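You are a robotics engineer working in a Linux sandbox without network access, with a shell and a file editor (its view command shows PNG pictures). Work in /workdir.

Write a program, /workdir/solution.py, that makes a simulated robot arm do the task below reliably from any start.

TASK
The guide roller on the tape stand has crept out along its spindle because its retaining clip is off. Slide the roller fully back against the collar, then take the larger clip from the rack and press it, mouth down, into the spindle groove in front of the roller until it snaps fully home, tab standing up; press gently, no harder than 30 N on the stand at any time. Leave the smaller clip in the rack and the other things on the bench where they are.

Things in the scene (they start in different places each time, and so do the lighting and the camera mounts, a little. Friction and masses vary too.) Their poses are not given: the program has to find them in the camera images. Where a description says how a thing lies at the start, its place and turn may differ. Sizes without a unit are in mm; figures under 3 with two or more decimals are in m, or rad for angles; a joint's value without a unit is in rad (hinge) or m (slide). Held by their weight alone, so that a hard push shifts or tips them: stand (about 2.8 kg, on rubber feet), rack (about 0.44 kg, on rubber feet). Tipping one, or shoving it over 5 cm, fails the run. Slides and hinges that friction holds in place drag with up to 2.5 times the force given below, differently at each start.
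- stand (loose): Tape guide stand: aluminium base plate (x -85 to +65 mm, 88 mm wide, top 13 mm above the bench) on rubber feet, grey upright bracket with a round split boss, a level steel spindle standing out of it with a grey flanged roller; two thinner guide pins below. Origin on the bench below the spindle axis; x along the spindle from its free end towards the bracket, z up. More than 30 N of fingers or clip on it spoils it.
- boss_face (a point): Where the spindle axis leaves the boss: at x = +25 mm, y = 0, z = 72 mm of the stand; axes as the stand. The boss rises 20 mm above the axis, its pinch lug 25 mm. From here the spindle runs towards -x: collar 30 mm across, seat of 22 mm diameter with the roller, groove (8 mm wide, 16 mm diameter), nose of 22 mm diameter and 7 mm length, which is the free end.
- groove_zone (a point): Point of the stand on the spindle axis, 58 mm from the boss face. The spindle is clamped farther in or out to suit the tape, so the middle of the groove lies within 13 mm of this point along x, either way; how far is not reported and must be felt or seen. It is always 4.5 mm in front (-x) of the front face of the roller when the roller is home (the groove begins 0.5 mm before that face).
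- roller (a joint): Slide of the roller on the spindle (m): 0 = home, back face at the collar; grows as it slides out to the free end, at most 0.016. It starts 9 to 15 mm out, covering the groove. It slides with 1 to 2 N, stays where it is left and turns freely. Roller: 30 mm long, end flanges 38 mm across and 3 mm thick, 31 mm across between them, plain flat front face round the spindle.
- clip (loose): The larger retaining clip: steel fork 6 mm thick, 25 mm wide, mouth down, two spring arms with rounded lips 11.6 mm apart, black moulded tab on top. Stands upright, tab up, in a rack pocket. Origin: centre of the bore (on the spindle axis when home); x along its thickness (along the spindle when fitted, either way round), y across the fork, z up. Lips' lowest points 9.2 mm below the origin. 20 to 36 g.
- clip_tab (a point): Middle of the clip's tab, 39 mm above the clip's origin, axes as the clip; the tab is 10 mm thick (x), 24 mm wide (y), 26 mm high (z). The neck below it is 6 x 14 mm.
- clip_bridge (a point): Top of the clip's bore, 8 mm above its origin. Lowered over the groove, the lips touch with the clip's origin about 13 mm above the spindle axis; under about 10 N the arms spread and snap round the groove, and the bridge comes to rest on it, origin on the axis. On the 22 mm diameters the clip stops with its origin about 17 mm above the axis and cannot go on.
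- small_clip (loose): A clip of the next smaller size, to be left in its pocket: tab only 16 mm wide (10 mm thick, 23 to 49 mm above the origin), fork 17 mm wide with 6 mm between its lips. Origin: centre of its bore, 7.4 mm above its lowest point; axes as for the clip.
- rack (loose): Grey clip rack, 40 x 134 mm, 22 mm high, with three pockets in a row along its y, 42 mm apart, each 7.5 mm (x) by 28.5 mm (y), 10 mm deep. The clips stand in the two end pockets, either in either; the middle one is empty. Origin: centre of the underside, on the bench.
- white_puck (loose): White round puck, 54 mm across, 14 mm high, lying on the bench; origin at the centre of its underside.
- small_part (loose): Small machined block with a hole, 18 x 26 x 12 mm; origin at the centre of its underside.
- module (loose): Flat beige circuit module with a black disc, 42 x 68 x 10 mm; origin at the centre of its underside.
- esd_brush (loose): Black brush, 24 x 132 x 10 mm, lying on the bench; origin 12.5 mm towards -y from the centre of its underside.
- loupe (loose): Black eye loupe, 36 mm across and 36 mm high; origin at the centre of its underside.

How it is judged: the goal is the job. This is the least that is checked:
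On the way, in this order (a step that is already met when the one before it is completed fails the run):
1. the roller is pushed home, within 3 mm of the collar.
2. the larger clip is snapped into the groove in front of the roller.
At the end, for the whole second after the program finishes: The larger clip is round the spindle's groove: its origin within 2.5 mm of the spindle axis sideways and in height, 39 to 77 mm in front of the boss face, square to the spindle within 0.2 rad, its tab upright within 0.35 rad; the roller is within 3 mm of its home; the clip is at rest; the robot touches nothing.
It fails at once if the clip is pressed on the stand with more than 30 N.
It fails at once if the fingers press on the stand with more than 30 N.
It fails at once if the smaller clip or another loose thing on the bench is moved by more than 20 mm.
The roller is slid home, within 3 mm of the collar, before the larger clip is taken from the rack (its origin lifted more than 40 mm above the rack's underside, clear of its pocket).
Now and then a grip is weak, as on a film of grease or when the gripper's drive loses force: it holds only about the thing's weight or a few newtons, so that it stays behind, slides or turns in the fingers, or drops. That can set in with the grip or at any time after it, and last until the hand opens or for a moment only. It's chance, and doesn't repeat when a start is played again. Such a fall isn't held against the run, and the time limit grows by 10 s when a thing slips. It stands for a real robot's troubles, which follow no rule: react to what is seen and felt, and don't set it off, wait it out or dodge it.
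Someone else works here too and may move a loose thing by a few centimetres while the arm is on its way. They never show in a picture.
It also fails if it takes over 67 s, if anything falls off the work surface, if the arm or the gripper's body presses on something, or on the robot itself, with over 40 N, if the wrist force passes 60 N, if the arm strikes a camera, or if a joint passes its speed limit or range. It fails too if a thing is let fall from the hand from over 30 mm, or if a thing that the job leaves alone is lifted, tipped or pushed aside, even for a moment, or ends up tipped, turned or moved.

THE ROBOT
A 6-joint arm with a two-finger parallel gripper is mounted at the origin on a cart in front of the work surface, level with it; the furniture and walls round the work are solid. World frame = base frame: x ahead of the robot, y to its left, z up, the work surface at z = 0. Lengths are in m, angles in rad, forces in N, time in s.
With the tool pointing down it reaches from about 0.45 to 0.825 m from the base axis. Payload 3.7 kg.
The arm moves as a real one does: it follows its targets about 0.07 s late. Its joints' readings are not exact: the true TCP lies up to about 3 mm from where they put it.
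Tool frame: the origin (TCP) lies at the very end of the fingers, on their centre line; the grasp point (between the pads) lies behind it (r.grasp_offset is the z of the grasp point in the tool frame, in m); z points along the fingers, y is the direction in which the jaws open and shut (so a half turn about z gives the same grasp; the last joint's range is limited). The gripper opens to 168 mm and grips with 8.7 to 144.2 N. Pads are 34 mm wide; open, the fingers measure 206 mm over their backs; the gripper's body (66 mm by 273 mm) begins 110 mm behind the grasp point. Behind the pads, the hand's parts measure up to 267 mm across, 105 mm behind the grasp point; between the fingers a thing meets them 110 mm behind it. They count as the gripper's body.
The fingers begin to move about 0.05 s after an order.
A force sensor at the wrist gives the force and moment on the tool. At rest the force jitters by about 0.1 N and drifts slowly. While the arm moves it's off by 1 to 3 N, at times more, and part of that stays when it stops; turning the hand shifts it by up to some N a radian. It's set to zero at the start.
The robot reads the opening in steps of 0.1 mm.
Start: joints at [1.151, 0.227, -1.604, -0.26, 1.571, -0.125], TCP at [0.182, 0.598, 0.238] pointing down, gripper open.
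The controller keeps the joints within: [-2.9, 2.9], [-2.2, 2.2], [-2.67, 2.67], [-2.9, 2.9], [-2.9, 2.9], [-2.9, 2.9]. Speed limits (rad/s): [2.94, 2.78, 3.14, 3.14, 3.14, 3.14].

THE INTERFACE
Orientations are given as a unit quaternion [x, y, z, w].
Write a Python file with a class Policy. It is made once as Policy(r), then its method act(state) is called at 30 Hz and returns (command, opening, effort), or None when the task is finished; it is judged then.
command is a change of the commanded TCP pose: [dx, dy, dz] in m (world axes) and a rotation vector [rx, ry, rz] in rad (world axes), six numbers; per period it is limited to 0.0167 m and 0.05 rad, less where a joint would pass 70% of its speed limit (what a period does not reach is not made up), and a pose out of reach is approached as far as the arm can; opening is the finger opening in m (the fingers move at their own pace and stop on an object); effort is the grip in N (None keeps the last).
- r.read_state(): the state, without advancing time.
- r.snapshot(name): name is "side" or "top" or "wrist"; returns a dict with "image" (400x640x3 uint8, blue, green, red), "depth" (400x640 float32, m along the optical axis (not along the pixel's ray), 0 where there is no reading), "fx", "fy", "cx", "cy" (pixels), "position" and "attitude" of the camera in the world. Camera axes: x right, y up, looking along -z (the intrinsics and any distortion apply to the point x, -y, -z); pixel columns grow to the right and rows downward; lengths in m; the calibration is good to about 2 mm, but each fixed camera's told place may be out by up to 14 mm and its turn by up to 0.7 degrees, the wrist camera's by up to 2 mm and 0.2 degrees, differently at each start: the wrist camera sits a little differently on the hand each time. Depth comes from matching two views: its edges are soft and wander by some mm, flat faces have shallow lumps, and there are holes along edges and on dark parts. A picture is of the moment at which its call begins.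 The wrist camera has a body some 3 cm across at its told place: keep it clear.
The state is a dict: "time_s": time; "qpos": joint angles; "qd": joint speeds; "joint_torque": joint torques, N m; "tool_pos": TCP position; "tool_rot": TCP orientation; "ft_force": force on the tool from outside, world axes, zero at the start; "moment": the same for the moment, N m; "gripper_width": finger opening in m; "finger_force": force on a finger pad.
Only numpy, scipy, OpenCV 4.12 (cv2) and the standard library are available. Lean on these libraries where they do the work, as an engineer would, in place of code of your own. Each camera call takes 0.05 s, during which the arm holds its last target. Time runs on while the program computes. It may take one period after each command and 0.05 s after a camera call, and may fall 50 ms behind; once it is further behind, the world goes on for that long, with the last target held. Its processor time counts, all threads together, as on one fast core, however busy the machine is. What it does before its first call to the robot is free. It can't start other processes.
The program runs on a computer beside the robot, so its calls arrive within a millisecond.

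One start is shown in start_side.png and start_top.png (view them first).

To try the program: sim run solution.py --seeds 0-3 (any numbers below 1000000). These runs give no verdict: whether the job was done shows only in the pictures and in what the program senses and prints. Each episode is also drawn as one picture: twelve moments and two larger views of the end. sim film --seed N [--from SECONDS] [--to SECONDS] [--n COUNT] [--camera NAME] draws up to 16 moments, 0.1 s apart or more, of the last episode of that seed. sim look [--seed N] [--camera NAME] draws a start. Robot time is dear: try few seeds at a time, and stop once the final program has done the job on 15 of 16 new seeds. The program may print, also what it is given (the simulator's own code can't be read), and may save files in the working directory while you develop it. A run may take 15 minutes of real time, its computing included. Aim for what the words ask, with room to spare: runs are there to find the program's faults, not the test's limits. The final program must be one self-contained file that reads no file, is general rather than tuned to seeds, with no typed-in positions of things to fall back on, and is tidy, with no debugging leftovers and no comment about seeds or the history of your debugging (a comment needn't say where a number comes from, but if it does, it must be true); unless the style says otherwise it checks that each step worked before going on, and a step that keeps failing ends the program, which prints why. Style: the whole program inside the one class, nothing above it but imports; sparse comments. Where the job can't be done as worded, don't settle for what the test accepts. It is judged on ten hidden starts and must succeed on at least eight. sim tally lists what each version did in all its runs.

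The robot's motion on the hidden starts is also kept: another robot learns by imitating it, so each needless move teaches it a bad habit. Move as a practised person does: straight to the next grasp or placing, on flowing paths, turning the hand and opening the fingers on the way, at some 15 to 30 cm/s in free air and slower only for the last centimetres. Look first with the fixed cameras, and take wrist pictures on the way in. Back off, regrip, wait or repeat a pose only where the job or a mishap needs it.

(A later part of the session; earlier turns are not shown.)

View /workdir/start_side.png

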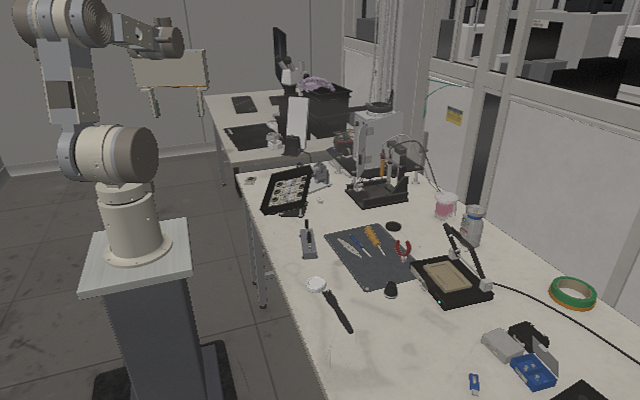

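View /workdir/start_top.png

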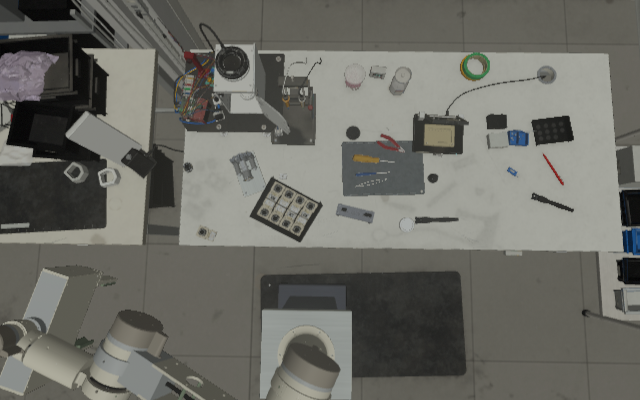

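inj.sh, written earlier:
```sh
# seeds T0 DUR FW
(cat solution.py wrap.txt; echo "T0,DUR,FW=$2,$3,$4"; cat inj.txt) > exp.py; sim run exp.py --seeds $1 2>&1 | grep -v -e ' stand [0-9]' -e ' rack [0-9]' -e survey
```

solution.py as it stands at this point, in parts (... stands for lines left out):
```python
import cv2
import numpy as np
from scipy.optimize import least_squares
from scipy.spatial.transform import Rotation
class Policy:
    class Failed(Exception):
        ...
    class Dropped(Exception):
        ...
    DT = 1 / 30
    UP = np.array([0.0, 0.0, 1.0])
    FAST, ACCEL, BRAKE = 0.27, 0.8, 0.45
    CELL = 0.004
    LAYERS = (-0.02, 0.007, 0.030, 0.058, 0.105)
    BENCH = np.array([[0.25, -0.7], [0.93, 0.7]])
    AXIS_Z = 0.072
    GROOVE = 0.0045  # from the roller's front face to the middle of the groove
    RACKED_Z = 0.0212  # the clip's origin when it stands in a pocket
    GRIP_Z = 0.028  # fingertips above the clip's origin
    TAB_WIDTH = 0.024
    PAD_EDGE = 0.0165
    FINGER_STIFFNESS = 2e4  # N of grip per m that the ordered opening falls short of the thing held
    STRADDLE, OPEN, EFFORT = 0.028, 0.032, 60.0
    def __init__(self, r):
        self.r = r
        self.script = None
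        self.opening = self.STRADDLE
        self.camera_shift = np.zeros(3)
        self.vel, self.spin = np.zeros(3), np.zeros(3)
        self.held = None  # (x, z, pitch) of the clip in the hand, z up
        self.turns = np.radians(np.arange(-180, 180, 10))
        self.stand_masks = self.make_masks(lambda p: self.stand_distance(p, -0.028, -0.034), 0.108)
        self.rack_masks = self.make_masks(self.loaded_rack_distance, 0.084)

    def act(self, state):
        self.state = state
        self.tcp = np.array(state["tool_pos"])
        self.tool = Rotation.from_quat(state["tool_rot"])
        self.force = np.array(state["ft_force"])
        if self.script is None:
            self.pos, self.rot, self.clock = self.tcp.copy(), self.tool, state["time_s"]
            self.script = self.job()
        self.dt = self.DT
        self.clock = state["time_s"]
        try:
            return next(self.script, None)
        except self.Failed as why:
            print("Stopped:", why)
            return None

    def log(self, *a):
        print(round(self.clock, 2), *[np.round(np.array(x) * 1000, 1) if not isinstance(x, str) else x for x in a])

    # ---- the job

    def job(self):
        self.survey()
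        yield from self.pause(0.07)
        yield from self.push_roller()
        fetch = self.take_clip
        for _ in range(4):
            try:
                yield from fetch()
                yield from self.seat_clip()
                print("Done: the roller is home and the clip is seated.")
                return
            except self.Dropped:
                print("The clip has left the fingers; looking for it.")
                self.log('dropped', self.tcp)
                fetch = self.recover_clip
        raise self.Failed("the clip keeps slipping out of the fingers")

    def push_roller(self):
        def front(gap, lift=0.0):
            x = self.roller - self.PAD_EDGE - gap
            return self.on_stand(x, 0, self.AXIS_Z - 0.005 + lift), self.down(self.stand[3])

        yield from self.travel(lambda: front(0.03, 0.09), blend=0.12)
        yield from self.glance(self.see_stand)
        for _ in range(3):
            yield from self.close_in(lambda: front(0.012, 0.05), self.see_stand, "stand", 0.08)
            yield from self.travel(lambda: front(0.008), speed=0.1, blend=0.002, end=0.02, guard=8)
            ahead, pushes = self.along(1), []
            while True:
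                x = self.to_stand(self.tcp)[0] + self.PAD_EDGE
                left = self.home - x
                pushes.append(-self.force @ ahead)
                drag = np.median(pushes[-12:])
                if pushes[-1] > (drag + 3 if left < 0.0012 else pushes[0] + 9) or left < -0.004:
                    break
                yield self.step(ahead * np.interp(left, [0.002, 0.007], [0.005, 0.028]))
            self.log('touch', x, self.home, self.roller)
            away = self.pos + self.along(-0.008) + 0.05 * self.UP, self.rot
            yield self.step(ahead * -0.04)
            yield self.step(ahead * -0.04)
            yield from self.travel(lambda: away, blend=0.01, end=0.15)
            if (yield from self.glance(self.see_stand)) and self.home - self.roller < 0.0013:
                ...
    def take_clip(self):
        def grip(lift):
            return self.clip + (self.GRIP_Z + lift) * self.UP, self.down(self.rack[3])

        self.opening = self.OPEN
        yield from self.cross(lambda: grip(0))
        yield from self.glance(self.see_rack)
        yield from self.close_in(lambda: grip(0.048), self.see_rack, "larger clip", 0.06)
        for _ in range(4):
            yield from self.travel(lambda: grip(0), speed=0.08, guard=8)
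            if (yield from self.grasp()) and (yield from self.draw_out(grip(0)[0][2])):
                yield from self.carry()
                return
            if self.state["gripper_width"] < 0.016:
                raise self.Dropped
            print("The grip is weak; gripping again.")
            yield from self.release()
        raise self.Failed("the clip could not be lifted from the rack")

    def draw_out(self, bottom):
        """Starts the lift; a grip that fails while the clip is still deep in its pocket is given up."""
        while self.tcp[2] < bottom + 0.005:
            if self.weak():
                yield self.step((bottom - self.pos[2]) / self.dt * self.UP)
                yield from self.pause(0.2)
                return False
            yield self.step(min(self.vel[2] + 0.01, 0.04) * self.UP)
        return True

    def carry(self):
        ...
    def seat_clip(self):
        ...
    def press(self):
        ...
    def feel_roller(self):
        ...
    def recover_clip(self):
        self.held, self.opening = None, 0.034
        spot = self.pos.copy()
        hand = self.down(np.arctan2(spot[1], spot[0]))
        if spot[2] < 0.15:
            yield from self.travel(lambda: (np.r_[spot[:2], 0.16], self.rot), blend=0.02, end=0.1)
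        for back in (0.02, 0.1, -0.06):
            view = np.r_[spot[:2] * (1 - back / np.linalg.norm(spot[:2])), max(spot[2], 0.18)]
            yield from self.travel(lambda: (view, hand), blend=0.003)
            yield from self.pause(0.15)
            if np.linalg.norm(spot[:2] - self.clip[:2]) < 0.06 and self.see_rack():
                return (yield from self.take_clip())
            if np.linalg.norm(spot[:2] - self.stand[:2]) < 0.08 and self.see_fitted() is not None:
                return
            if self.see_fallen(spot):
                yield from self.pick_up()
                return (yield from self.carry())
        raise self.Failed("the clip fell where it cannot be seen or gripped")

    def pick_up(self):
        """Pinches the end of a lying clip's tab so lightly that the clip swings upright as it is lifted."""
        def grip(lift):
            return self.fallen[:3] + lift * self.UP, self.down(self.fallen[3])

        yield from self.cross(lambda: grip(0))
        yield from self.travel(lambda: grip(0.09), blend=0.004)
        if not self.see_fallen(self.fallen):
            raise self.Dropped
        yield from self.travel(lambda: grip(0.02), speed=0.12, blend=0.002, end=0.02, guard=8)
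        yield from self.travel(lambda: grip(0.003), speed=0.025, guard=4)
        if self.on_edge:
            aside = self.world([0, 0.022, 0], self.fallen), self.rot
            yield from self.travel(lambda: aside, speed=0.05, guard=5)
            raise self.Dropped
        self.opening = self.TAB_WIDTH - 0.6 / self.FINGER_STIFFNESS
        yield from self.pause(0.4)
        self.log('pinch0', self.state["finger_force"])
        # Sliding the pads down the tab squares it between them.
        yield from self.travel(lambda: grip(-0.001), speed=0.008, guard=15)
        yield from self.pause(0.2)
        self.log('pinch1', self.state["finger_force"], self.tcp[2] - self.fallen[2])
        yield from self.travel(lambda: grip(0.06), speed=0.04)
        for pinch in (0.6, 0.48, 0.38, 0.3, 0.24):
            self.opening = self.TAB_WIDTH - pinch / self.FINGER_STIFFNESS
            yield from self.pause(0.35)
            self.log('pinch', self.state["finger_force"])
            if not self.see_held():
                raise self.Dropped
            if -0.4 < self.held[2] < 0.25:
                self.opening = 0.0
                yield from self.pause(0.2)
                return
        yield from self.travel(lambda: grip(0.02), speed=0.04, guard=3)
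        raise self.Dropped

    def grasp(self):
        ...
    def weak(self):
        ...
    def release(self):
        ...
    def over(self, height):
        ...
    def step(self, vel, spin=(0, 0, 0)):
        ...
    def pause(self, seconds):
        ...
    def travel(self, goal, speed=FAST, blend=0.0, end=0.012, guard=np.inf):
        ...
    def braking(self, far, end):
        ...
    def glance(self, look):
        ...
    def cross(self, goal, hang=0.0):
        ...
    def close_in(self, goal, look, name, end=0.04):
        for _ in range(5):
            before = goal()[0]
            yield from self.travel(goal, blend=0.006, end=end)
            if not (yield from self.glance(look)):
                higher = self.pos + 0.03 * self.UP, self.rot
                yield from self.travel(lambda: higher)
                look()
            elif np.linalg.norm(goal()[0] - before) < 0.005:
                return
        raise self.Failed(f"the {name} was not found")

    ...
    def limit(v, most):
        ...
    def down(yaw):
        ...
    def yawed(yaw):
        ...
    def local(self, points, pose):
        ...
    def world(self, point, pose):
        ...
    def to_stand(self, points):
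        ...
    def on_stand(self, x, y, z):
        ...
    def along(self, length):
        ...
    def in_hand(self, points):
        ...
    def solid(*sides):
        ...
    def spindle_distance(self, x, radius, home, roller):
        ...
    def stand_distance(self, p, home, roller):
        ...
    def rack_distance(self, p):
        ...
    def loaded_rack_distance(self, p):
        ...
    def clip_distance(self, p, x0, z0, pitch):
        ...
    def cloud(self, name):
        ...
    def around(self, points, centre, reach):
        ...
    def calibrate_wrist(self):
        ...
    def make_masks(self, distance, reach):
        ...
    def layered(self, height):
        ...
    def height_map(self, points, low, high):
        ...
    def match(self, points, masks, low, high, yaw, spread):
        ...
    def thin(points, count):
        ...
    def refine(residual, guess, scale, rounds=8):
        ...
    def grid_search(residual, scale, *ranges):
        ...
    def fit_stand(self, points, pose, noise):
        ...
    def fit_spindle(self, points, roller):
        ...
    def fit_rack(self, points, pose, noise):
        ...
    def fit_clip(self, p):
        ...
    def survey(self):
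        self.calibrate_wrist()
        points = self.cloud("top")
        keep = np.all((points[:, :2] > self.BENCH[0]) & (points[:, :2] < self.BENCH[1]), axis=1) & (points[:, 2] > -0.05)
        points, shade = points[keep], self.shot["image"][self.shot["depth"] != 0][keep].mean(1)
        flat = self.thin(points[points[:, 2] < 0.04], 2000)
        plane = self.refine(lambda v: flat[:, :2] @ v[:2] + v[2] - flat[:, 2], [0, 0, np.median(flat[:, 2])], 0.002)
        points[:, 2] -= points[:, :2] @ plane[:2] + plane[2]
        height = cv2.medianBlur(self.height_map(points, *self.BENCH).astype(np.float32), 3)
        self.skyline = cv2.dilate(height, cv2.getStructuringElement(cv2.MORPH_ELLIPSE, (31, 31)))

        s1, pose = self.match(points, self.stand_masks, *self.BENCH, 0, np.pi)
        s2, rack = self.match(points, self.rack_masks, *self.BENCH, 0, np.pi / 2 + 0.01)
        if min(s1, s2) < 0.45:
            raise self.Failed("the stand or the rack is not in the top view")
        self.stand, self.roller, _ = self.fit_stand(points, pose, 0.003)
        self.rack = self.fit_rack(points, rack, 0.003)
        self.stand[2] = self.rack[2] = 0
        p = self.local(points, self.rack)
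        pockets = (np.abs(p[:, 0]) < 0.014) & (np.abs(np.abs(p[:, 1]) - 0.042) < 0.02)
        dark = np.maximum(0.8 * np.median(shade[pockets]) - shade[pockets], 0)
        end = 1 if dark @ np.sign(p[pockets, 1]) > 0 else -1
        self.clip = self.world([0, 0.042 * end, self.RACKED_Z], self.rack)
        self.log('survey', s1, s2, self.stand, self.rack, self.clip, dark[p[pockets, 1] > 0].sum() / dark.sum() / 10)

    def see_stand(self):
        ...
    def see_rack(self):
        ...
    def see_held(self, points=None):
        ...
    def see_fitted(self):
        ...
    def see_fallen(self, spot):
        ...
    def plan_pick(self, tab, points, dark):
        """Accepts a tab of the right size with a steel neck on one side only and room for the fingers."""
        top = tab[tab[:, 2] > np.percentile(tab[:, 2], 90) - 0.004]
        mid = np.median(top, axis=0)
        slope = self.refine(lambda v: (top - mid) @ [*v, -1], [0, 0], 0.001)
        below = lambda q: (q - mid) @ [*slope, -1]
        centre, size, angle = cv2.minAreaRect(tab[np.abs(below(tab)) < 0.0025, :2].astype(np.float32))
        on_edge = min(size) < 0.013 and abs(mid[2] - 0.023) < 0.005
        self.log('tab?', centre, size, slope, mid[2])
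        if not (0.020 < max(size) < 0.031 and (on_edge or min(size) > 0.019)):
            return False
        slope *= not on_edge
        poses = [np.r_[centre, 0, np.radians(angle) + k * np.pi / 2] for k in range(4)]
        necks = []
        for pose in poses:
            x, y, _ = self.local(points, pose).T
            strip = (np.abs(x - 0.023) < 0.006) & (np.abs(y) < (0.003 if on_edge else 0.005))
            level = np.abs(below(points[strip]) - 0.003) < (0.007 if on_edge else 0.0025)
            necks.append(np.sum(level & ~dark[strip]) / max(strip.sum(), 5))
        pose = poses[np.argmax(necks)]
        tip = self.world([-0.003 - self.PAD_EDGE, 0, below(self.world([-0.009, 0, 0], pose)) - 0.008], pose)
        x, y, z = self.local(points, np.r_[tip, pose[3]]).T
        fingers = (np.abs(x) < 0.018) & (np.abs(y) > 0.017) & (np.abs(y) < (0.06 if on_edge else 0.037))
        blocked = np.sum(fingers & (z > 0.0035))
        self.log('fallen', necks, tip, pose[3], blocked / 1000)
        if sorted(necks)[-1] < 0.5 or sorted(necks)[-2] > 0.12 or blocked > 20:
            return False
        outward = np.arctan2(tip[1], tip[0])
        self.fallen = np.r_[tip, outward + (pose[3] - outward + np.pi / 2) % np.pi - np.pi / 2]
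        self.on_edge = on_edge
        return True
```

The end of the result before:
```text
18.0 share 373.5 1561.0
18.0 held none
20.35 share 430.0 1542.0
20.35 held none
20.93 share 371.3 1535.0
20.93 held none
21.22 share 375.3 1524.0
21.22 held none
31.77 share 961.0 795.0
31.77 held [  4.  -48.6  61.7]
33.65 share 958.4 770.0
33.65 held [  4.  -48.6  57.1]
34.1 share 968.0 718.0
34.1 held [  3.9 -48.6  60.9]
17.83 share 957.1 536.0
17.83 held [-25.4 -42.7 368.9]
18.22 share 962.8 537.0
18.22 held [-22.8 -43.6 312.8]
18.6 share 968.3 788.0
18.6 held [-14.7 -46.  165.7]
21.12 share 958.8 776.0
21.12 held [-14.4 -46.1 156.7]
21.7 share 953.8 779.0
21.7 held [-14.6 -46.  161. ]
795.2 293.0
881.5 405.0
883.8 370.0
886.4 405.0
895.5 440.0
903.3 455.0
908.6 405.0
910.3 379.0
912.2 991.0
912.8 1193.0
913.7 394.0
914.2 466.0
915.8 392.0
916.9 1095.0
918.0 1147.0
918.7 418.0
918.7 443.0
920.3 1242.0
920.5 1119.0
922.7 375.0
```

```bash
cd /workdir; python3 - <<'E'
import re
s=open('solution.py').read()
def rep(a,b,n=1):
    global s
    assert s.count(a)>=1,a
    s=s.replace(a,b)
def cut(a,b,new):
    global s
    i=s.index(a);j=s.index(b,i) if b else len(s)
    s=s[:i]+new+s[j:]
cut("    def log(","    # ---- the job","")
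s=re.sub(r"\n *self\.log\(.*","",s)
rep('''        self.clock = state["time_s"]
''','')
rep('''self.pos, self.rot, self.clock = self.tcp.copy(), self.tool, state["time_s"]''','self.pos, self.rot = self.tcp.copy(), self.tool')
rep("BENCH","WORKSPACE")
rep("The clip has left the fingers; looking for it.","The clip is not in the fingers; looking for it.")
rep('''        for _ in range(4):
            try:''','''        for _ in range(5):
            try:''')
rep("the clip keeps slipping out of the fingers","the clip could not be got back into the fingers")
rep('''            yield from self.travel(lambda: front(0.008), speed=0.1, blend=0.002, end=0.02, guard=8)
''','''            if not (yield from self.travel(lambda: front(0.008), speed=0.1, blend=0.002, end=0.02, guard=10)):
                continue
''')
rep("self.home - self.roller < 0.0013","self.home - self.roller < 0.0015")
rep('''            yield self.step(ahead * -0.04)
            yield self.step(ahead * -0.04)
''','''            for _ in range(2):
                yield self.step(ahead * -0.04)
''')
rep('''            yield from self.travel(lambda: grip(0), speed=0.08, guard=8)
''','''            if not (yield from self.travel(lambda: grip(0), speed=0.08, guard=10)):
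                raise self.Dropped
''')
rep('''bottom + 0.005:
            if self.weak():''','''bottom + 0.009:
            if self.weak() and self.tcp[2] < bottom + 0.005:''')
rep("self.held, self.opening = None, 0.034","self.held, self.opening = None, 0.03")
rep("(np.abs(y) > 0.017) & (np.abs(y) < (0.06 if on_edge else 0.037))","(np.abs(y) > 0.016) & (np.abs(y) < (0.056 if on_edge else 0.034))")
rep("self.world([0, 0.022, 0], self.fallen)","self.world([0, 0.02, 0.003], self.fallen)")
rep('''grip(0.02), speed=0.12, blend=0.002, end=0.02, guard=8)''','''grip(0.025), speed=0.12, blend=0.002, end=0.025)''')
rep('''        if self.on_edge:
''','''        if self.on_edge:
            print("The clip stands on its edge; laying it flat.")
''')
rep('''            if not self.see_held():
                raise self.Dropped
            if -0.4 < self.held[2] < 0.25:''','''            if self.state["finger_force"] < 0.05:
                raise self.Dropped
            if self.see_held() and -0.4 < self.held[2] < 0.25:''')
rep('''        yield from self.travel(lambda: grip(0.02), speed=0.04, guard=3)
''','''        yield from self.travel(lambda: grip(0.01), speed=0.04, guard=3)
''')
rep("        s1, pose = self.match","        stand_score, stand = self.match")
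rep("        s2, rack = self.match","        rack_score, rack = self.match")
rep("min(s1, s2)","min(stand_score, rack_score)")
rep("self.fit_stand(points, pose, 0.003)","self.fit_stand(points, stand, 0.003)")
rep('''        p = self.local(points, self.rack)
        pockets''','''
        # The wider tab puts more dark pixels at its end of the rack.
        p = self.local(points, self.rack)
        pockets''')
rep("        self.held = None  #","        self.held = None  #")
open('solution.py','w').write(s)
E
cat > wrap.txt <<'E'


import pickle as _pk
np.set_printoptions(suppress=True,linewidth=200)
_Base=Policy
class Policy(_Base):
    def __init__(s,r):
        s._shots=[];s._log=[]
        super().__init__(r)
    def _p(s,*a): print('%.2f'%s.state['time_s'],*[x if isinstance(x,str) or x is None else np.round(np.array(x)*1000,1) for x in a])
    def cloud(s,n):
        c=super().cloud(n);s._shots.append(dict(s.shot,name=n,st=s.state));return c
    def see_held(s,*a):
        x=super().see_held(*a);s._p('held',s.held if x else None,s.state['finger_force']/1e3);return x
    def see_fitted(s):
        x=super().see_fitted();s._p('fitted',None if x is None else x-[s.groove,s.AXIS_Z,0]);return x
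    def see_fallen(s,a):
        x=super().see_fallen(a);s._p('fallen',s.fallen if x else None);return x
    def travel(s,*a,**k):
        x=yield from super().travel(*a,**k)
        if not x: s._p('guard')
        return x
    def act(s,st):
        c=super().act(st)
        s._log.append(dict(st,cmd=s.pos.copy(),open=s.opening))
        if c is None:
            key='%d'%round(abs(s._shots[1]['position'][0])*1e5)
            _pk.dump(dict(shots=s._shots[:2]+s._shots[2:][-22:],log=s._log,stand=s.stand,rack=s.rack),open('/workdir/d/r%s.pkl'%key,'wb'));print('saved',key)
        return c
E
cat solution.py; awk 'length>120' solution.py
```

```bash
cd /workdir; sh inj.sh 13,17,18,19 1.1 0.1 0 | grep -v drawn
```

```text
import cv2
import numpy as np
from scipy.optimize import least_squares
from scipy.spatial.transform import Rotation


class Policy:
    class Failed(Exception):
        pass

    class Dropped(Exception):
        pass

    DT = 1 / 30
    UP = np.array([0.0, 0.0, 1.0])
    FAST, ACCEL, BRAKE = 0.27, 0.8, 0.45
    CELL = 0.004
    LAYERS = (-0.02, 0.007, 0.030, 0.058, 0.105)
    WORKSPACE = np.array([[0.25, -0.7], [0.93, 0.7]])

    AXIS_Z = 0.072
    GROOVE = 0.0045  # from the roller's front face to the middle of the groove
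    RACKED_Z = 0.0212  # the clip's origin when it stands in a pocket
    GRIP_Z = 0.028  # fingertips above the clip's origin
    TAB_WIDTH = 0.024
    PAD_EDGE = 0.0165
    FINGER_STIFFNESS = 2e4  # N of grip per m that the ordered opening falls short of the thing held
    STRADDLE, OPEN, EFFORT = 0.028, 0.032, 60.0

    def __init__(self, r):
        self.r = r
        self.script = None
        self.opening = self.STRADDLE
        self.camera_shift = np.zeros(3)
        self.vel, self.spin = np.zeros(3), np.zeros(3)
        self.held = None  # (x, z, pitch) of the clip in the hand, z up
        self.turns = np.radians(np.arange(-180, 180, 10))
        self.stand_masks = self.make_masks(lambda p: self.stand_distance(p, -0.028, -0.034), 0.108)
        self.rack_masks = self.make_masks(self.loaded_rack_distance, 0.084)

    def act(self, state):
        self.state = state
        self.tcp = np.array(state["tool_pos"])
        self.tool = Rotation.from_quat(state["tool_rot"])
        self.force = np.array(state["ft_force"])
        if self.script is None:
            self.pos, self.rot = self.tcp.copy(), self.tool
            self.script = self.job()
        self.dt = self.DT
        try:
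            return next(self.script, None)
        except self.Failed as why:
            print("Stopped:", why)
            return None

    # ---- the job

    def job(self):
        self.survey()
        yield from self.pause(0.07)
        yield from self.push_roller()
        fetch = self.take_clip
        for _ in range(5):
            try:
                yield from fetch()
                yield from self.seat_clip()
                print("Done: the roller is home and the clip is seated.")
                return
            except self.Dropped:
                print("The clip is not in the fingers; looking for it.")
                fetch = self.recover_clip
        raise self.Failed("the clip could not be got back into the fingers")

    def push_roller(self):
        def front(gap, lift=0.0):
            x = self.roller - self.PAD_EDGE - gap
            return self.on_stand(x, 0, self.AXIS_Z - 0.005 + lift), self.down(self.stand[3])

        yield from self.travel(lambda: front(0.03, 0.09), blend=0.12)
        yield from self.glance(self.see_stand)
        for _ in range(3):
            yield from self.close_in(lambda: front(0.012, 0.05), self.see_stand, "stand", 0.08)
            if not (yield from self.travel(lambda: front(0.008), speed=0.1, blend=0.002, end=0.02, guard=10)):
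                continue
            ahead, pushes = self.along(1), []
            while True:
                x = self.to_stand(self.tcp)[0] + self.PAD_EDGE
                left = self.home - x
                pushes.append(-self.force @ ahead)
                drag = np.median(pushes[-12:])
                if pushes[-1] > (drag + 3 if left < 0.0012 else pushes[0] + 9) or left < -0.004:
                    break
                yield self.step(ahead * np.interp(left, [0.002, 0.007], [0.005, 0.028]))
            away = self.pos + self.along(-0.008) + 0.05 * self.UP, self.rot
            for _ in range(2):
                yield self.step(ahead * -0.04)
            yield from self.travel(lambda: away, blend=0.01, end=0.15)
            if (yield from self.glance(self.see_stand)) and self.home - self.roller < 0.0015:
                return
        raise self.Failed("the roller would not slide home")

    def take_clip(self):
        def grip(lift):
            return self.clip + (self.GRIP_Z + lift) * self.UP, self.down(self.rack[3])

        self.opening = self.OPEN
        yield from self.cross(lambda: grip(0))
        yield from self.glance(self.see_rack)
        yield from self.close_in(lambda: grip(0.048), self.see_rack, "larger clip", 0.06)
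        for _ in range(4):
            if not (yield from self.travel(lambda: grip(0), speed=0.08, guard=10)):
                raise self.Dropped
            if (yield from self.grasp()) and (yield from self.draw_out(grip(0)[0][2])):
                yield from self.carry()
                return
            if self.state["gripper_width"] < 0.016:
                raise self.Dropped
            print("The grip is weak; gripping again.")
            yield from self.release()
        raise self.Failed("the clip could not be lifted from the rack")

    def draw_out(self, bottom):
        """Starts the lift; a grip that fails while the clip is still deep in its pocket is given up."""
        while self.tcp[2] < bottom + 0.009:
            if self.weak() and self.tcp[2] < bottom + 0.005:
                yield self.step((bottom - self.pos[2]) / self.dt * self.UP)
                yield from self.pause(0.2)
                return False
            yield self.step(min(self.vel[2] + 0.01, 0.04) * self.UP)
        return True

    def carry(self):
        yield from self.cross(lambda: self.over(0), 0.012 - self.held[1])
        yield from self.glance(self.see_stand)
        yield from self.close_in(lambda: self.over(0.045), self.see_stand, "stand")
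        yield from self.travel(lambda: self.over(0.032), speed=0.05, blend=0.001, end=0.025)

    def seat_clip(self):
        for _ in range(6):
            if self.held is not None:
                if (yield from self.press()) > 0.0145:
                    print("The clip missed the groove; feeling for the roller.")
                    yield from self.feel_roller()
                    continue
                yield from self.release()
            clip = self.see_fitted()
            if clip is None:
                raise self.Dropped
            x, z, pitch = clip
            if abs(z - self.AXIS_Z) < 0.0018 and abs(pitch) < 0.15:
                clear = self.pos + 0.05 * self.UP, self.rot
                yield from self.travel(lambda: clear, speed=0.15)
                return
            print("The clip is not home; gripping again.")
            tab = self.on_stand(x + 0.039 * np.sin(pitch), 0, z + self.GRIP_Z), self.down(self.stand[3])
            yield from self.travel(lambda: tab, speed=0.06, guard=6)
            if (yield from self.grasp()) and self.see_held():
                yield from self.travel(lambda: self.over(z - self.AXIS_Z + 0.002), speed=0.03, guard=10)
            else:
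                yield from self.release()
        raise self.Failed("the clip would not snap into the groove")

    def press(self):
        """Presses the clip down; returns how far above the spindle's axis it stopped."""
        rest = self.force[2]
        while True:
            gap = self.tcp - self.over(0)[0]
            height, push = gap[2], self.force[2] - rest
            most = np.interp(height, [0.002, 0.004, 0.0145, 0.0155], [8, 20, 20, 4])
            if push > most or height < -0.003 or (self.weak() and height < 0.012):
                yield self.step(self.UP * np.clip(push * 0.004, 0, 0.04))
                return height
            speed = np.interp(height, [0.002, 0.006, 0.016, 0.03], [0.006, 0.016, 0.018, 0.025])
            speed *= np.interp(push, [8, 20], [1, 0.25])
            centring = -2.5 * gap * [1, 1, 0] * (height > 0.015)
            yield self.step(centring - speed * self.UP)

    def feel_roller(self):
        yield from self.close_in(lambda: self.over(0.04), self.see_stand, "stand")
        self.groove = self.roller - self.GROOVE - 0.002
        yield from self.travel(lambda: self.over(0.032), speed=0.04)
        yield from self.travel(lambda: self.over(0.020), speed=0.02, guard=4)
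        yield from self.pause(0.2)
        rest, ahead = self.force.copy(), self.along(1)
        face = lambda: self.groove + (self.tcp - self.over(0)[0]) @ ahead + 0.003
        while (rest - self.force) @ ahead < 6.5 and face() < self.home + 0.003:
            yield self.step(ahead * 0.005)
        self.groove = face() - self.GROOVE - 0.0003
        yield self.step(ahead * -0.04)
        yield from self.travel(lambda: self.over(0.020), speed=0.02)

    def recover_clip(self):
        self.held, self.opening = None, 0.03
        spot = self.pos.copy()
        hand = self.down(np.arctan2(spot[1], spot[0]))
        if spot[2] < 0.15:
            yield from self.travel(lambda: (np.r_[spot[:2], 0.16], self.rot), blend=0.02, end=0.1)
        for back in (0.02, 0.1, -0.06):
            view = np.r_[spot[:2] * (1 - back / np.linalg.norm(spot[:2])), max(spot[2], 0.18)]
            yield from self.travel(lambda: (view, hand), blend=0.003)
            yield from self.pause(0.15)
            if np.linalg.norm(spot[:2] - self.clip[:2]) < 0.06 and self.see_rack():
                return (yield from self.take_clip())
            if np.linalg.norm(spot[:2] - self.stand[:2]) < 0.08 and self.see_fitted() is not None:
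                return
            if self.see_fallen(spot):
                yield from self.pick_up()
                return (yield from self.carry())
        raise self.Failed("the clip fell where it cannot be seen or gripped")

    def pick_up(self):
        """Pinches the end of a lying clip's tab so lightly that the clip swings upright as it is lifted."""
        def grip(lift):
            return self.fallen[:3] + lift * self.UP, self.down(self.fallen[3])

        yield from self.cross(lambda: grip(0))
        yield from self.travel(lambda: grip(0.09), blend=0.004)
        if not self.see_fallen(self.fallen):
            raise self.Dropped
        yield from self.travel(lambda: grip(0.025), speed=0.12, blend=0.002, end=0.025)
        yield from self.travel(lambda: grip(0.003), speed=0.025, guard=4)
        if self.on_edge:
            print("The clip stands on its edge; laying it flat.")
            aside = self.world([0, 0.02, 0.003], self.fallen), self.rot
            yield from self.travel(lambda: aside, speed=0.05, guard=5)
            raise self.Dropped
        self.opening = self.TAB_WIDTH - 0.6 / self.FINGER_STIFFNESS
        yield from self.pause(0.4)
        # Sliding the pads down the tab squares it between them.
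        yield from self.travel(lambda: grip(-0.001), speed=0.008, guard=15)
        yield from self.pause(0.2)
        yield from self.travel(lambda: grip(0.06), speed=0.04)
        for pinch in (0.6, 0.48, 0.38, 0.3, 0.24):
            self.opening = self.TAB_WIDTH - pinch / self.FINGER_STIFFNESS
            yield from self.pause(0.35)
            if self.state["finger_force"] < 0.05:
                raise self.Dropped
            if self.see_held() and -0.4 < self.held[2] < 0.25:
                self.opening = 0.0
                yield from self.pause(0.2)
                return
        yield from self.travel(lambda: grip(0.01), speed=0.04, guard=3)
        raise self.Dropped

    def grasp(self):
        yield from self.pause(0.07)
        self.opening = 0.0
        yield from self.pause(0.27)
        if np.linalg.norm(self.tcp - self.pos) > 0.005:
            self.pos = self.tcp.copy()  # the arm was at the end of its reach
        if abs(self.state["gripper_width"] - self.TAB_WIDTH) > 0.003 or self.weak():
            return False
        self.held = np.array([0, -self.GRIP_Z, 0])
        return True

    def weak(self):
        return self.state["finger_force"] < self.EFFORT / 2

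    def release(self):
        self.held, self.opening = None, self.OPEN
        yield from self.pause(0.23)

    def over(self, height):
        """The hand's pose that holds the clip upright at this height above the groove."""
        x, z, pitch = self.held
        rot = self.down(self.stand[3]) * Rotation.from_euler("y", pitch * (abs(pitch) > 0.03))
        return self.on_stand(self.groove, 0, self.AXIS_Z + height) - rot.apply([x, 0, -z]), rot

    # ---- motion

    def step(self, vel, spin=(0, 0, 0)):
        if self.held is not None and self.state["gripper_width"] < 0.016:
            raise self.Dropped
        self.vel, self.spin = np.array(vel, float), np.array(spin, float)
        move = self.limit(self.vel * self.dt, 0.016)
        turn = self.limit(self.spin * self.dt, 0.045)
        self.pos = self.pos + move
        self.rot = Rotation.from_rotvec(turn) * self.rot
        return np.r_[move, turn], self.opening, self.EFFORT

    def pause(self, seconds):
        for _ in range(round(seconds / self.DT)):
            yield self.step(np.zeros(3))

    def travel(self, goal, speed=FAST, blend=0.0, end=0.012, guard=np.inf):
        rest = self.force.copy()
        while True:
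            pos, rot = goal()
            gap, turn = pos - self.pos, (rot * self.rot.inv()).as_rotvec()
            far, angle = np.linalg.norm(gap), np.linalg.norm(turn)
            if far < max(blend, 2e-4) and angle < max(4 * blend, 2e-3):
                return True
            if np.linalg.norm(self.force - rest) > guard:
                yield self.step(-self.vel)
                return False
            # Climb early and descend late.
            aim = gap * ([1, 1, 3] if gap[2] > 0 else [2, 2, 1])
            vel = aim * min(speed, self.braking(far, end)) / max(np.linalg.norm(aim), 1e-9)
            if abs(gap[2]) > 0.02:
                vel[:2] = self.limit(vel[:2], self.braking(np.linalg.norm(gap[:2]), 0.01))
            change = np.r_[self.limit((vel - self.vel)[:2], self.ACCEL * self.dt),
                           self.limit((vel - self.vel)[2:], 0.7 * self.ACCEL * self.dt)]
            spin = self.limit(turn * min(1.6 * speed / max(far, 1e-4), 8), min(1.1, np.sqrt(3 * angle)))
            yield self.step(self.vel + change, self.spin + self.limit(spin - self.spin, 3 * self.dt))

    def braking(self, far, end):
        return min(np.sqrt(end ** 2 + 2 * self.BRAKE * far), end + 4 * far, far / self.dt)

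    def glance(self, look):
        """Takes a picture in passing; longer steps before and after make up for the arm's hold."""
        self.dt = self.DT + 0.025
        yield self.step(self.vel, self.spin)
        self.dt = self.DT + 0.025
        return look()

    def cross(self, goal, hang=0.0):
        start, rot = self.pos.copy(), self.rot
        line = start[:2] + np.linspace(0, 1, 40)[:, None] * (goal()[0] - start)[:2]
        cells = np.round((line - self.WORKSPACE[0]) / self.CELL).astype(int)
        cells = np.clip(cells, 0, np.array(self.skyline.shape) - 1)
        height = max(self.skyline[tuple(cells.T)].max() + 0.03, 0.14) + hang
        if start[2] < height - 0.04:
            yield from self.travel(lambda: (np.r_[start[:2], height], rot), blend=0.04, end=0.15)
        yield from self.travel(lambda: (np.r_[goal()[0][:2], height], goal()[1]), blend=0.065, end=0.02)
< truncated lines 325-403 >
...)

    def rack_distance(self, p):
        x, y, z = np.abs(p[:, 0]), np.abs(p[:, 1]), p[:, 2]
        return np.minimum(z, self.solid(x - 0.020, y - 0.067, z - 0.022))

    def loaded_rack_distance(self, p):
        x, y, z = np.abs(p[:, 0]), np.abs(p[:, 1]), p[:, 2]
        return np.minimum(self.rack_distance(p), self.solid(x - 0.005, np.abs(y - 0.042) - 0.010, z - 0.071))

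    def clip_distance(self, p, x0, z0, pitch):
        dx, dz = p[:, 0] - x0, p[:, 2] - z0
        x, z = np.abs(dx * np.cos(pitch) - dz * np.sin(pitch)), dx * np.sin(pitch) + dz * np.cos(pitch)
        return np.minimum(self.solid(x - 0.005, np.abs(z - 0.039) - 0.013),
                          self.solid(x - 0.003, np.abs(z - 0.015) - 0.024))

    # ---- vision

    def cloud(self, name):
        shot = self.r.snapshot(name)
        v, u = np.nonzero(shot["depth"])
        d = shot["depth"][v, u]
        self.shot = shot
        rays = np.c_[(u - shot["cx"]) / shot["fx"] * d, (shot["cy"] - v) / shot["fy"] * d, -d]
        points = rays @ Rotation.from_quat(shot["attitude"]).as_matrix().T + shot["position"]
        return points + self.tool.apply(self.camera_shift) * (name == "wrist")

    def around(self, points, centre, reach):
        points = points[(np.abs(points[:, 0] - centre[0]) < reach) & (np.abs(points[:, 1] - centre[1]) < reach)]
        x, y, z = self.in_hand(points).T
        hand = (z < -0.09) | ((z < 0.004) & (np.abs(x) < 0.022) & (np.abs(y) > self.state["gripper_width"] / 2 - 0.001))
        if self.held is not None:
            hand |= (np.abs(y) < 0.016) & (self.clip_distance(np.c_[x, y, -z], *self.held) < 0.004)
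        return points[~hand]

    def calibrate_wrist(self):
        """Corrects the wrist camera's told place by where it sees the fingers."""
        x, y, z = self.in_hand(self.cloud("wrist")).T
        out = np.abs(y) - self.state["gripper_width"] / 2
        side = (np.abs(x - 0.017) < 0.005) & (np.abs(out - 0.014) < 0.0025) & (np.abs(z + 0.025) < 0.017)
        inner = (np.abs(out - 0.009) < 0.004) & (np.abs(x - 0.006) < 0.006) & (np.abs(z + 0.081) < 0.009)
        ledge = (np.abs(z + 0.065) < 0.005) & (np.abs(out - 0.006) < 0.0015) & (np.abs(x - 0.008) < 0.004)
        both = lambda value, mask: (np.median(value[mask & (y > 0)]) + np.median(value[mask & (y < 0)])) / 2
        self.camera_shift = np.nan_to_num([0.017 - both(x, side), -both(y, inner), -0.0645 - both(z, ledge)])

    def make_masks(self, distance, reach):
        grid = np.arange(-reach, reach + 1e-6, self.CELL)
        x, y = np.meshgrid(grid, grid, indexing="ij")
        height = np.zeros(x.shape, np.float32)
        for z in np.arange(0.002, 0.1, 0.002):
            height[distance(np.c_[x.ravel(), y.ravel(), np.full(x.size, z)]).reshape(x.shape) <= 0] = z
        near = cv2.dilate((height > 0).astype(np.uint8), np.ones((7, 7), np.uint8))
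        mask = self.layered(height) * near[..., None]
        mask /= np.sqrt(np.maximum(mask.sum((0, 1)), 1))
        mask /= mask.sum()
        mid = (len(grid) - 1) / 2
        return [cv2.warpAffine(mask, cv2.getRotationMatrix2D((mid, mid), np.degrees(a), 1), x.shape)
                for a in self.turns]

    def layered(self, height):
        return (np.digitize(height, self.LAYERS)[..., None] == np.arange(1, 5)).astype(np.float32)

    def height_map(self, points, low, high):
        shape = np.ceil((high - low) / self.CELL).astype(int)
        cell = np.round((points[:, :2] - low) / self.CELL).astype(int)
        keep = (cell[:, 0] >= 0) & (cell[:, 1] >= 0) & (cell[:, 0] < shape[0]) & (cell[:, 1] < shape[1])
        height = np.full(shape[0] * shape[1], -1.0)
        np.maximum.at(height, cell[keep, 0] * shape[1] + cell[keep, 1], points[keep, 2])
        return height.reshape(shape)

    def match(self, points, masks, low, high, yaw, spread):
        layers = self.layered(self.height_map(points, low, high))
        best = (-1.0, None)
        for turn, mask in zip(self.turns, masks):
            off = (turn - yaw + np.pi) % (2 * np.pi) - np.pi
            if abs(off) <= spread:
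                _, score, _, (j, i) = cv2.minMaxLoc(cv2.matchTemplate(layers, mask, cv2.TM_CCORR))
                if score > best[0]:
                    best = score, np.r_[low + (np.array([i, j]) + len(mask) // 2) * self.CELL, 0, yaw + off]
        return best

    @staticmethod
    def thin(points, count):
        return points[np.linspace(0, len(points) - 1, min(count, len(points))).astype(int)]

    @staticmethod
    def refine(residual, guess, scale, rounds=8):
        return least_squares(residual, guess, loss="cauchy", f_scale=scale, x_scale="jac", max_nfev=rounds,
                             ftol=1e-3).x

    @staticmethod
    def grid_search(residual, scale, *ranges):
        trials = np.array(np.meshgrid(*ranges)).reshape(len(ranges), -1)
        cost = np.minimum(np.abs(residual(*trials[..., None])), scale).sum(1)
        return trials[:, cost.argmin()]

    def fit_stand(self, points, pose, noise):
        p = self.local(points, pose)
        near = (np.abs(p[:, 0] + 0.01) < 0.085) & (np.abs(p[:, 1]) < 0.054) & (p[:, 2] < 0.102)
        points, p = points[near], p[near]
        sample = np.r_[self.thin(points[p[:, 2] > 0.025], 700), self.thin(points[p[:, 2] <= 0.025], 350)]
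        ridge = p[(np.abs(p[:, 1]) < 0.012) & (p[:, 2] > 0.084) & (p[:, 0] < 0.018), 0]
        roller = np.percentile(ridge, 5) if len(ridge) else -0.034
        residual = lambda v: self.stand_distance(self.local(sample, v), v[4] + 0.006, v[4])
        fit = self.refine(residual, np.r_[pose, roller], noise)
        return fit[:4], fit[4], np.mean(np.abs(residual(fit)) < 2 * noise)

    def fit_spindle(self, points, roller):
        p = self.to_stand(points)
        p = p[(np.abs(p[:, 1]) < 0.008) & (np.abs(p[:, 2] - 0.084) < 0.009) & (np.abs(p[:, 0] + 0.02) < 0.042)]
        if len(p) < 100:
            return None
        x, radius = p[:, 0], np.hypot(p[:, 1], p[:, 2] - self.AXIS_Z)
        few = self.thin(np.arange(len(p)), 150)
        out, roller = self.grid_search(lambda out, at: self.spindle_distance(x[few], radius[few], at + out, at), 0.003,
                                       np.arange(0, 0.0161, 0.001), roller + np.arange(-0.003, 0.0031, 0.001))
        return self.refine(lambda v: self.spindle_distance(x, radius, *v), [roller + out, roller], 0.001)

    def fit_rack(self, points, pose, noise):
        p = self.local(points, pose)
        points = self.thin(points[(np.abs(p[:, 0]) < 0.03) & (np.abs(p[:, 1]) < 0.077) & (p[:, 2] < 0.028)], 2500)
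        return self.refine(lambda v: self.rack_distance(self.local(points, v)), pose, noise)

    def fit_clip(self, p):
        """Fits (x, z, pitch) of the clip's origin, searching from the highest points: the top of the tab."""
        if len(p) < 80:
            return None
        few = self.thin(p, 100)
        x, _, z = np.median(p[np.argsort(p[:, 2])[-50:]], axis=0)
        origin = lambda x, z, pitch: (x - 0.052 * np.sin(pitch), z - 0.052 * np.cos(pitch), pitch)
        guess = self.grid_search(lambda *v: self.clip_distance(few, *origin(*v)), 0.002, x + np.linspace(-0.006, 0.006, 9),
                                 z + np.linspace(-0.004, 0, 4), np.linspace(-0.9, 0.9, 25))
        fit = self.refine(lambda v: self.clip_distance(p, *v), origin(*guess), 0.0005, 12)
        return fit if np.mean(np.abs(self.clip_distance(p, *fit)) < 0.0015) > 0.65 else None

    def survey(self):
        self.calibrate_wrist()
        points = self.cloud("top")
        keep = np.all((points[:, :2] > self.WORKSPACE[0]) & (points[:, :2] < self.WORKSPACE[1]), axis=1) & (points[:, 2] > -0.05)
        points, shade = points[keep], self.shot["image"][self.shot["depth"] != 0][keep].mean(1)
        flat = self.thin(points[points[:, 2] < 0.04], 2000)
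        plane = self.refine(lambda v: flat[:, :2] @ v[:2] + v[2] - flat[:, 2], [0, 0, np.median(flat[:, 2])], 0.002)
        points[:, 2] -= points[:, :2] @ plane[:2] + plane[2]
        height = cv2.medianBlur(self.height_map(points, *self.WORKSPACE).astype(np.float32), 3)
        self.skyline = cv2.dilate(height, cv2.getStructuringElement(cv2.MORPH_ELLIPSE, (31, 31)))

        stand_score, stand = self.match(points, self.stand_masks, *self.WORKSPACE, 0, np.pi)
        rack_score, rack = self.match(points, self.rack_masks, *self.WORKSPACE, 0, np.pi / 2 + 0.01)
        if min(stand_score, rack_score) < 0.45:
            raise self.Failed("the stand or the rack is not in the top view")
        self.stand, self.roller, _ = self.fit_stand(points, stand, 0.003)
        self.rack = self.fit_rack(points, rack, 0.003)
        self.stand[2] = self.rack[2] = 0

        # The wider tab puts more dark pixels at its end of the rack.
        p = self.local(points, self.rack)
        pockets = (np.abs(p[:, 0]) < 0.014) & (np.abs(np.abs(p[:, 1]) - 0.042) < 0.02)
        dark = np.maximum(0.8 * np.median(shade[pockets]) - shade[pockets], 0)
        end = 1 if dark @ np.sign(p[pockets, 1]) > 0 else -1
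        self.clip = self.world([0, 0.042 * end, self.RACKED_Z], self.rack)

    def see_stand(self):
        points = self.cloud("wrist")
        if self.held is not None:
            self.see_held(points)
        points = self.around(points, self.stand, 0.17)
        score, pose = self.match(points[::2], self.stand_masks, self.stand[:2] - 0.17, self.stand[:2] + 0.17,
                                 self.stand[3], 0.45)
        if score < 0.35:
            return False
        pose, roller, share = self.fit_stand(points, pose, 0.001)
        if share < 0.65:
            return False
        self.stand = pose
        spindle = self.fit_spindle(points, roller)
        if spindle is not None:
            self.home, self.roller = spindle
            self.groove = spindle.mean() - self.GROOVE
        return spindle is not None

    def see_rack(self):
        points = self.around(self.cloud("wrist"), self.rack, 0.15)
        score, pose = self.match(points[::2], self.rack_masks, self.rack[:2] - 0.15, self.rack[:2] + 0.15,
                                 self.rack[3], 0.45)
        if score < 0.35:
            return False
        pose = self.fit_rack(points, pose, 0.001)
        p = self.local(points, pose)
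        for y in (0.042, -0.042):
            q = p[(np.abs(p[:, 0]) < 0.018) & (np.abs(p[:, 1] - y) < 0.02) & (np.abs(p[:, 2] - 0.056) < 0.028)]
            top = q[q[:, 2] > 0.064]
            if len(top) < 40:
                continue
            left, right = np.percentile(top[:, 1], [2, 98])
            if right - left > 0.0185:
                fit = self.fit_clip(q[np.abs(q[:, 1] - y) < 0.009])
                if fit is not None:
                    x = fit[0] + 0.039 * np.sin(fit[2])
                    self.rack, self.clip = pose, self.world([x, (left + right) / 2, self.RACKED_Z], pose)
                    return True
        return False

    def see_held(self, points=None):
        points = self.cloud("wrist") if points is None else points
        p = self.in_hand(points) * [1, -1, -1]
        near = (np.abs(p[:, 1]) < 0.009) & (np.hypot(p[:, 0], p[:, 2]) < 0.045)
        p = p[near][self.stand_distance(self.to_stand(points[near]), self.home, self.roller) > 0.003]
        fit = self.fit_clip(p)
        if fit is not None:
            self.held = fit
        return fit is not None

    def see_fitted(self):
        """Returns (x, z, pitch) of a clip standing on the spindle, in the stand's frame."""
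        p = self.to_stand(self.around(self.cloud("wrist"), self.stand, 0.1))
        x = self.groove
        p = p[(np.abs(p[:, 0] - x) < 0.035) & (np.abs(p[:, 1]) < 0.009) & (np.abs(p[:, 2] - 0.122) < 0.028)]
        fit = self.fit_clip(p)
        return fit

    def see_fallen(self, spot):
        """Looks for the dark tab of a clip that lies near the spot."""
        points = self.cloud("wrist")
        depth, square = self.shot["depth"], np.ones((3, 3), np.uint8)
        seen = depth != 0
        shade = self.shot["image"][seen].max(1)
        dark = shade < 0.55 * np.median(shade[np.abs(points[:, 2]) < 0.004])
        solid = cv2.morphologyEx(depth, cv2.MORPH_GRADIENT, square)[seen] < 0.012
        mask = np.zeros(depth.shape, np.uint8)
        mask[seen] = dark & (np.abs(points[:, 2] - 0.023) < 0.0175)
        mask = cv2.morphologyEx(cv2.morphologyEx(mask, cv2.MORPH_CLOSE, square), cv2.MORPH_OPEN, square)
        labels = cv2.connectedComponents(mask)[1][seen]
        for label in 1 + np.flatnonzero(np.bincount(labels)[1:] > 100):
            tab = points[(labels == label) & dark]
            mid = np.median(tab, axis=0)
            if np.ptp(tab[:, :2], axis=0).max() < 0.05 and np.linalg.norm(mid[:2] - spot[:2]) < 0.25:
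                near = solid & (np.linalg.norm(points - mid, axis=1) < 0.15) & (points[:, 2] < self.tcp[2] - 0.015)
                if self.plan_pick(tab, points[near], dark[near]):
                    return True
        return False

    def plan_pick(self, tab, points, dark):
        """Accepts a tab of the right size with a steel neck on one side only and room for the fingers."""
        top = tab[tab[:, 2] > np.percentile(tab[:, 2], 90) - 0.004]
        mid = np.median(top, axis=0)
        slope = self.refine(lambda v: (top - mid) @ [*v, -1], [0, 0], 0.001)
        below = lambda q: (q - mid) @ [*slope, -1]
        centre, size, angle = cv2.minAreaRect(tab[np.abs(below(tab)) < 0.0025, :2].astype(np.float32))
        on_edge = min(size) < 0.013 and abs(mid[2] - 0.023) < 0.005
        if not (0.020 < max(size) < 0.031 and (on_edge or min(size) > 0.019)):
            return False
        slope *= not on_edge
        poses = [np.r_[centre, 0, np.radians(angle) + k * np.pi / 2] for k in range(4)]
        necks = []
        for pose in poses:
            x, y, _ = self.local(points, pose).T
            strip = (np.abs(x - 0.023) < 0.006) & (np.abs(y) < (0.003 if on_edge else 0.005))
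            level = np.abs(below(points[strip]) - 0.003) < (0.007 if on_edge else 0.0025)
            necks.append(np.sum(level & ~dark[strip]) / max(strip.sum(), 5))
        pose = poses[np.argmax(necks)]
        tip = self.world([-0.003 - self.PAD_EDGE, 0, below(self.world([-0.009, 0, 0], pose)) - 0.008], pose)
        x, y, z = self.local(points, np.r_[tip, pose[3]]).T
        fingers = (np.abs(x) < 0.018) & (np.abs(y) > 0.016) & (np.abs(y) < (0.056 if on_edge else 0.034))
        blocked = np.sum(fingers & (z > 0.0035))
        if sorted(necks)[-1] < 0.5 or sorted(necks)[-2] > 0.12 or blocked > 20:
            return False
        outward = np.arctan2(tip[1], tip[0])
        self.fallen = np.r_[tip, outward + (pose[3] - outward + np.pi / 2) % np.pi - np.pi / 2]
        self.on_edge = on_edge
        return True
        guess = self.grid_search(lambda *v: self.clip_distance(few, *origin(*v)), 0.002, x + np.linspace(-0.006, 0.006, 9),
        keep = np.all((points[:, :2] > self.WORKSPACE[0]) & (points[:, :2] < self.WORKSPACE[1]), axis=1) & (points[:, 2] > -0.05)
```

```text
seed 13: stopped at 14.12 s: the force at the wrist passed 60 N (14.12 s, 0.57 s of it while the program computed)
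  peaks (forces smoothed over 0.04 s; joint_speed as a share of its limit): {'wrist_N': 65.11, 'joint_speed': 0.31}; upsets: ['stand was moved 32 mm at 2.1 s']
  printed:
    inject 9.6917 [ 0.50544524 -0.18814457  0.1771441 ]
    The clip is not in the fingers; looking for it.
    10.99 fallen [ 579.4 -250.9    3.6 -911.9]
    12.38 fallen [ 578.1 -252.2    4.4 -980.8]
seed 17: ran (18.21 s, 0.54 s of it while the program computed)
  peaks (forces smoothed over 0.04 s; joint_speed as a share of its limit): {'wrist_N': 11.73, 'joint_speed': 0.33}
  printed:
    The grip is weak; gripping again.
    12.62 held [ -0.9 -28.5  14.2] 60.0
    13.21 held [ -0.9 -28.5  12.6] 60.0
    16.06 fitted [ 0.8  0.3 -0.1]
    Done: the roller is home and the clip is seated.
    saved 38508
seed 18: ran (28.31 s, 0.53 s of it while the program computed)
  peaks (forces smoothed over 0.04 s; joint_speed as a share of its limit): {'wrist_N': 9.21, 'joint_speed': 0.37}; upsets: ['stand was moved 35 mm at 2.7 s']
  printed:
    inject 10.825 [ 0.49178793 -0.25466     0.18429035]
    The clip is not in the fingers; looking for it.
    12.12 fallen None
    13.07 fallen [  402.8  -198.5     0.  -1115.2]
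    14.39 fallen [  401.3  -199.8     0.7 -1039.4]
    19.21 held [  30.3  -40.8 -439.7] 0.6
    19.59 held [  30.5  -40.8 -445.1] 0.5
    19.98 held [  14.6  -45.8 -112.4] 0.3
    22.69 held [  14.7  -45.7 -112.6] 60.0
    23.27 held [  14.9  -45.9 -116.8] 60.0
    26.16 fitted [ 0.7  0.2 -3.9]
    Done: the roller is home and the clip is seated.
    saved 36574
seed 19: ran (14.52 s, 0.56 s of it while the program computed)
  peaks (forces smoothed over 0.04 s; joint_speed as a share of its limit): {'wrist_N': 8.99, 'joint_speed': 0.33}
  printed:
    inject 9.675 [ 0.5161062  -0.20589064  0.18377459]
    The clip is not in the fingers; looking for it.
    10.97 fallen None
    11.93 fallen None
    13.18 fallen None
    Stopped: the clip fell where it cannot be seen or gripped
    saved 37802
4 run
```

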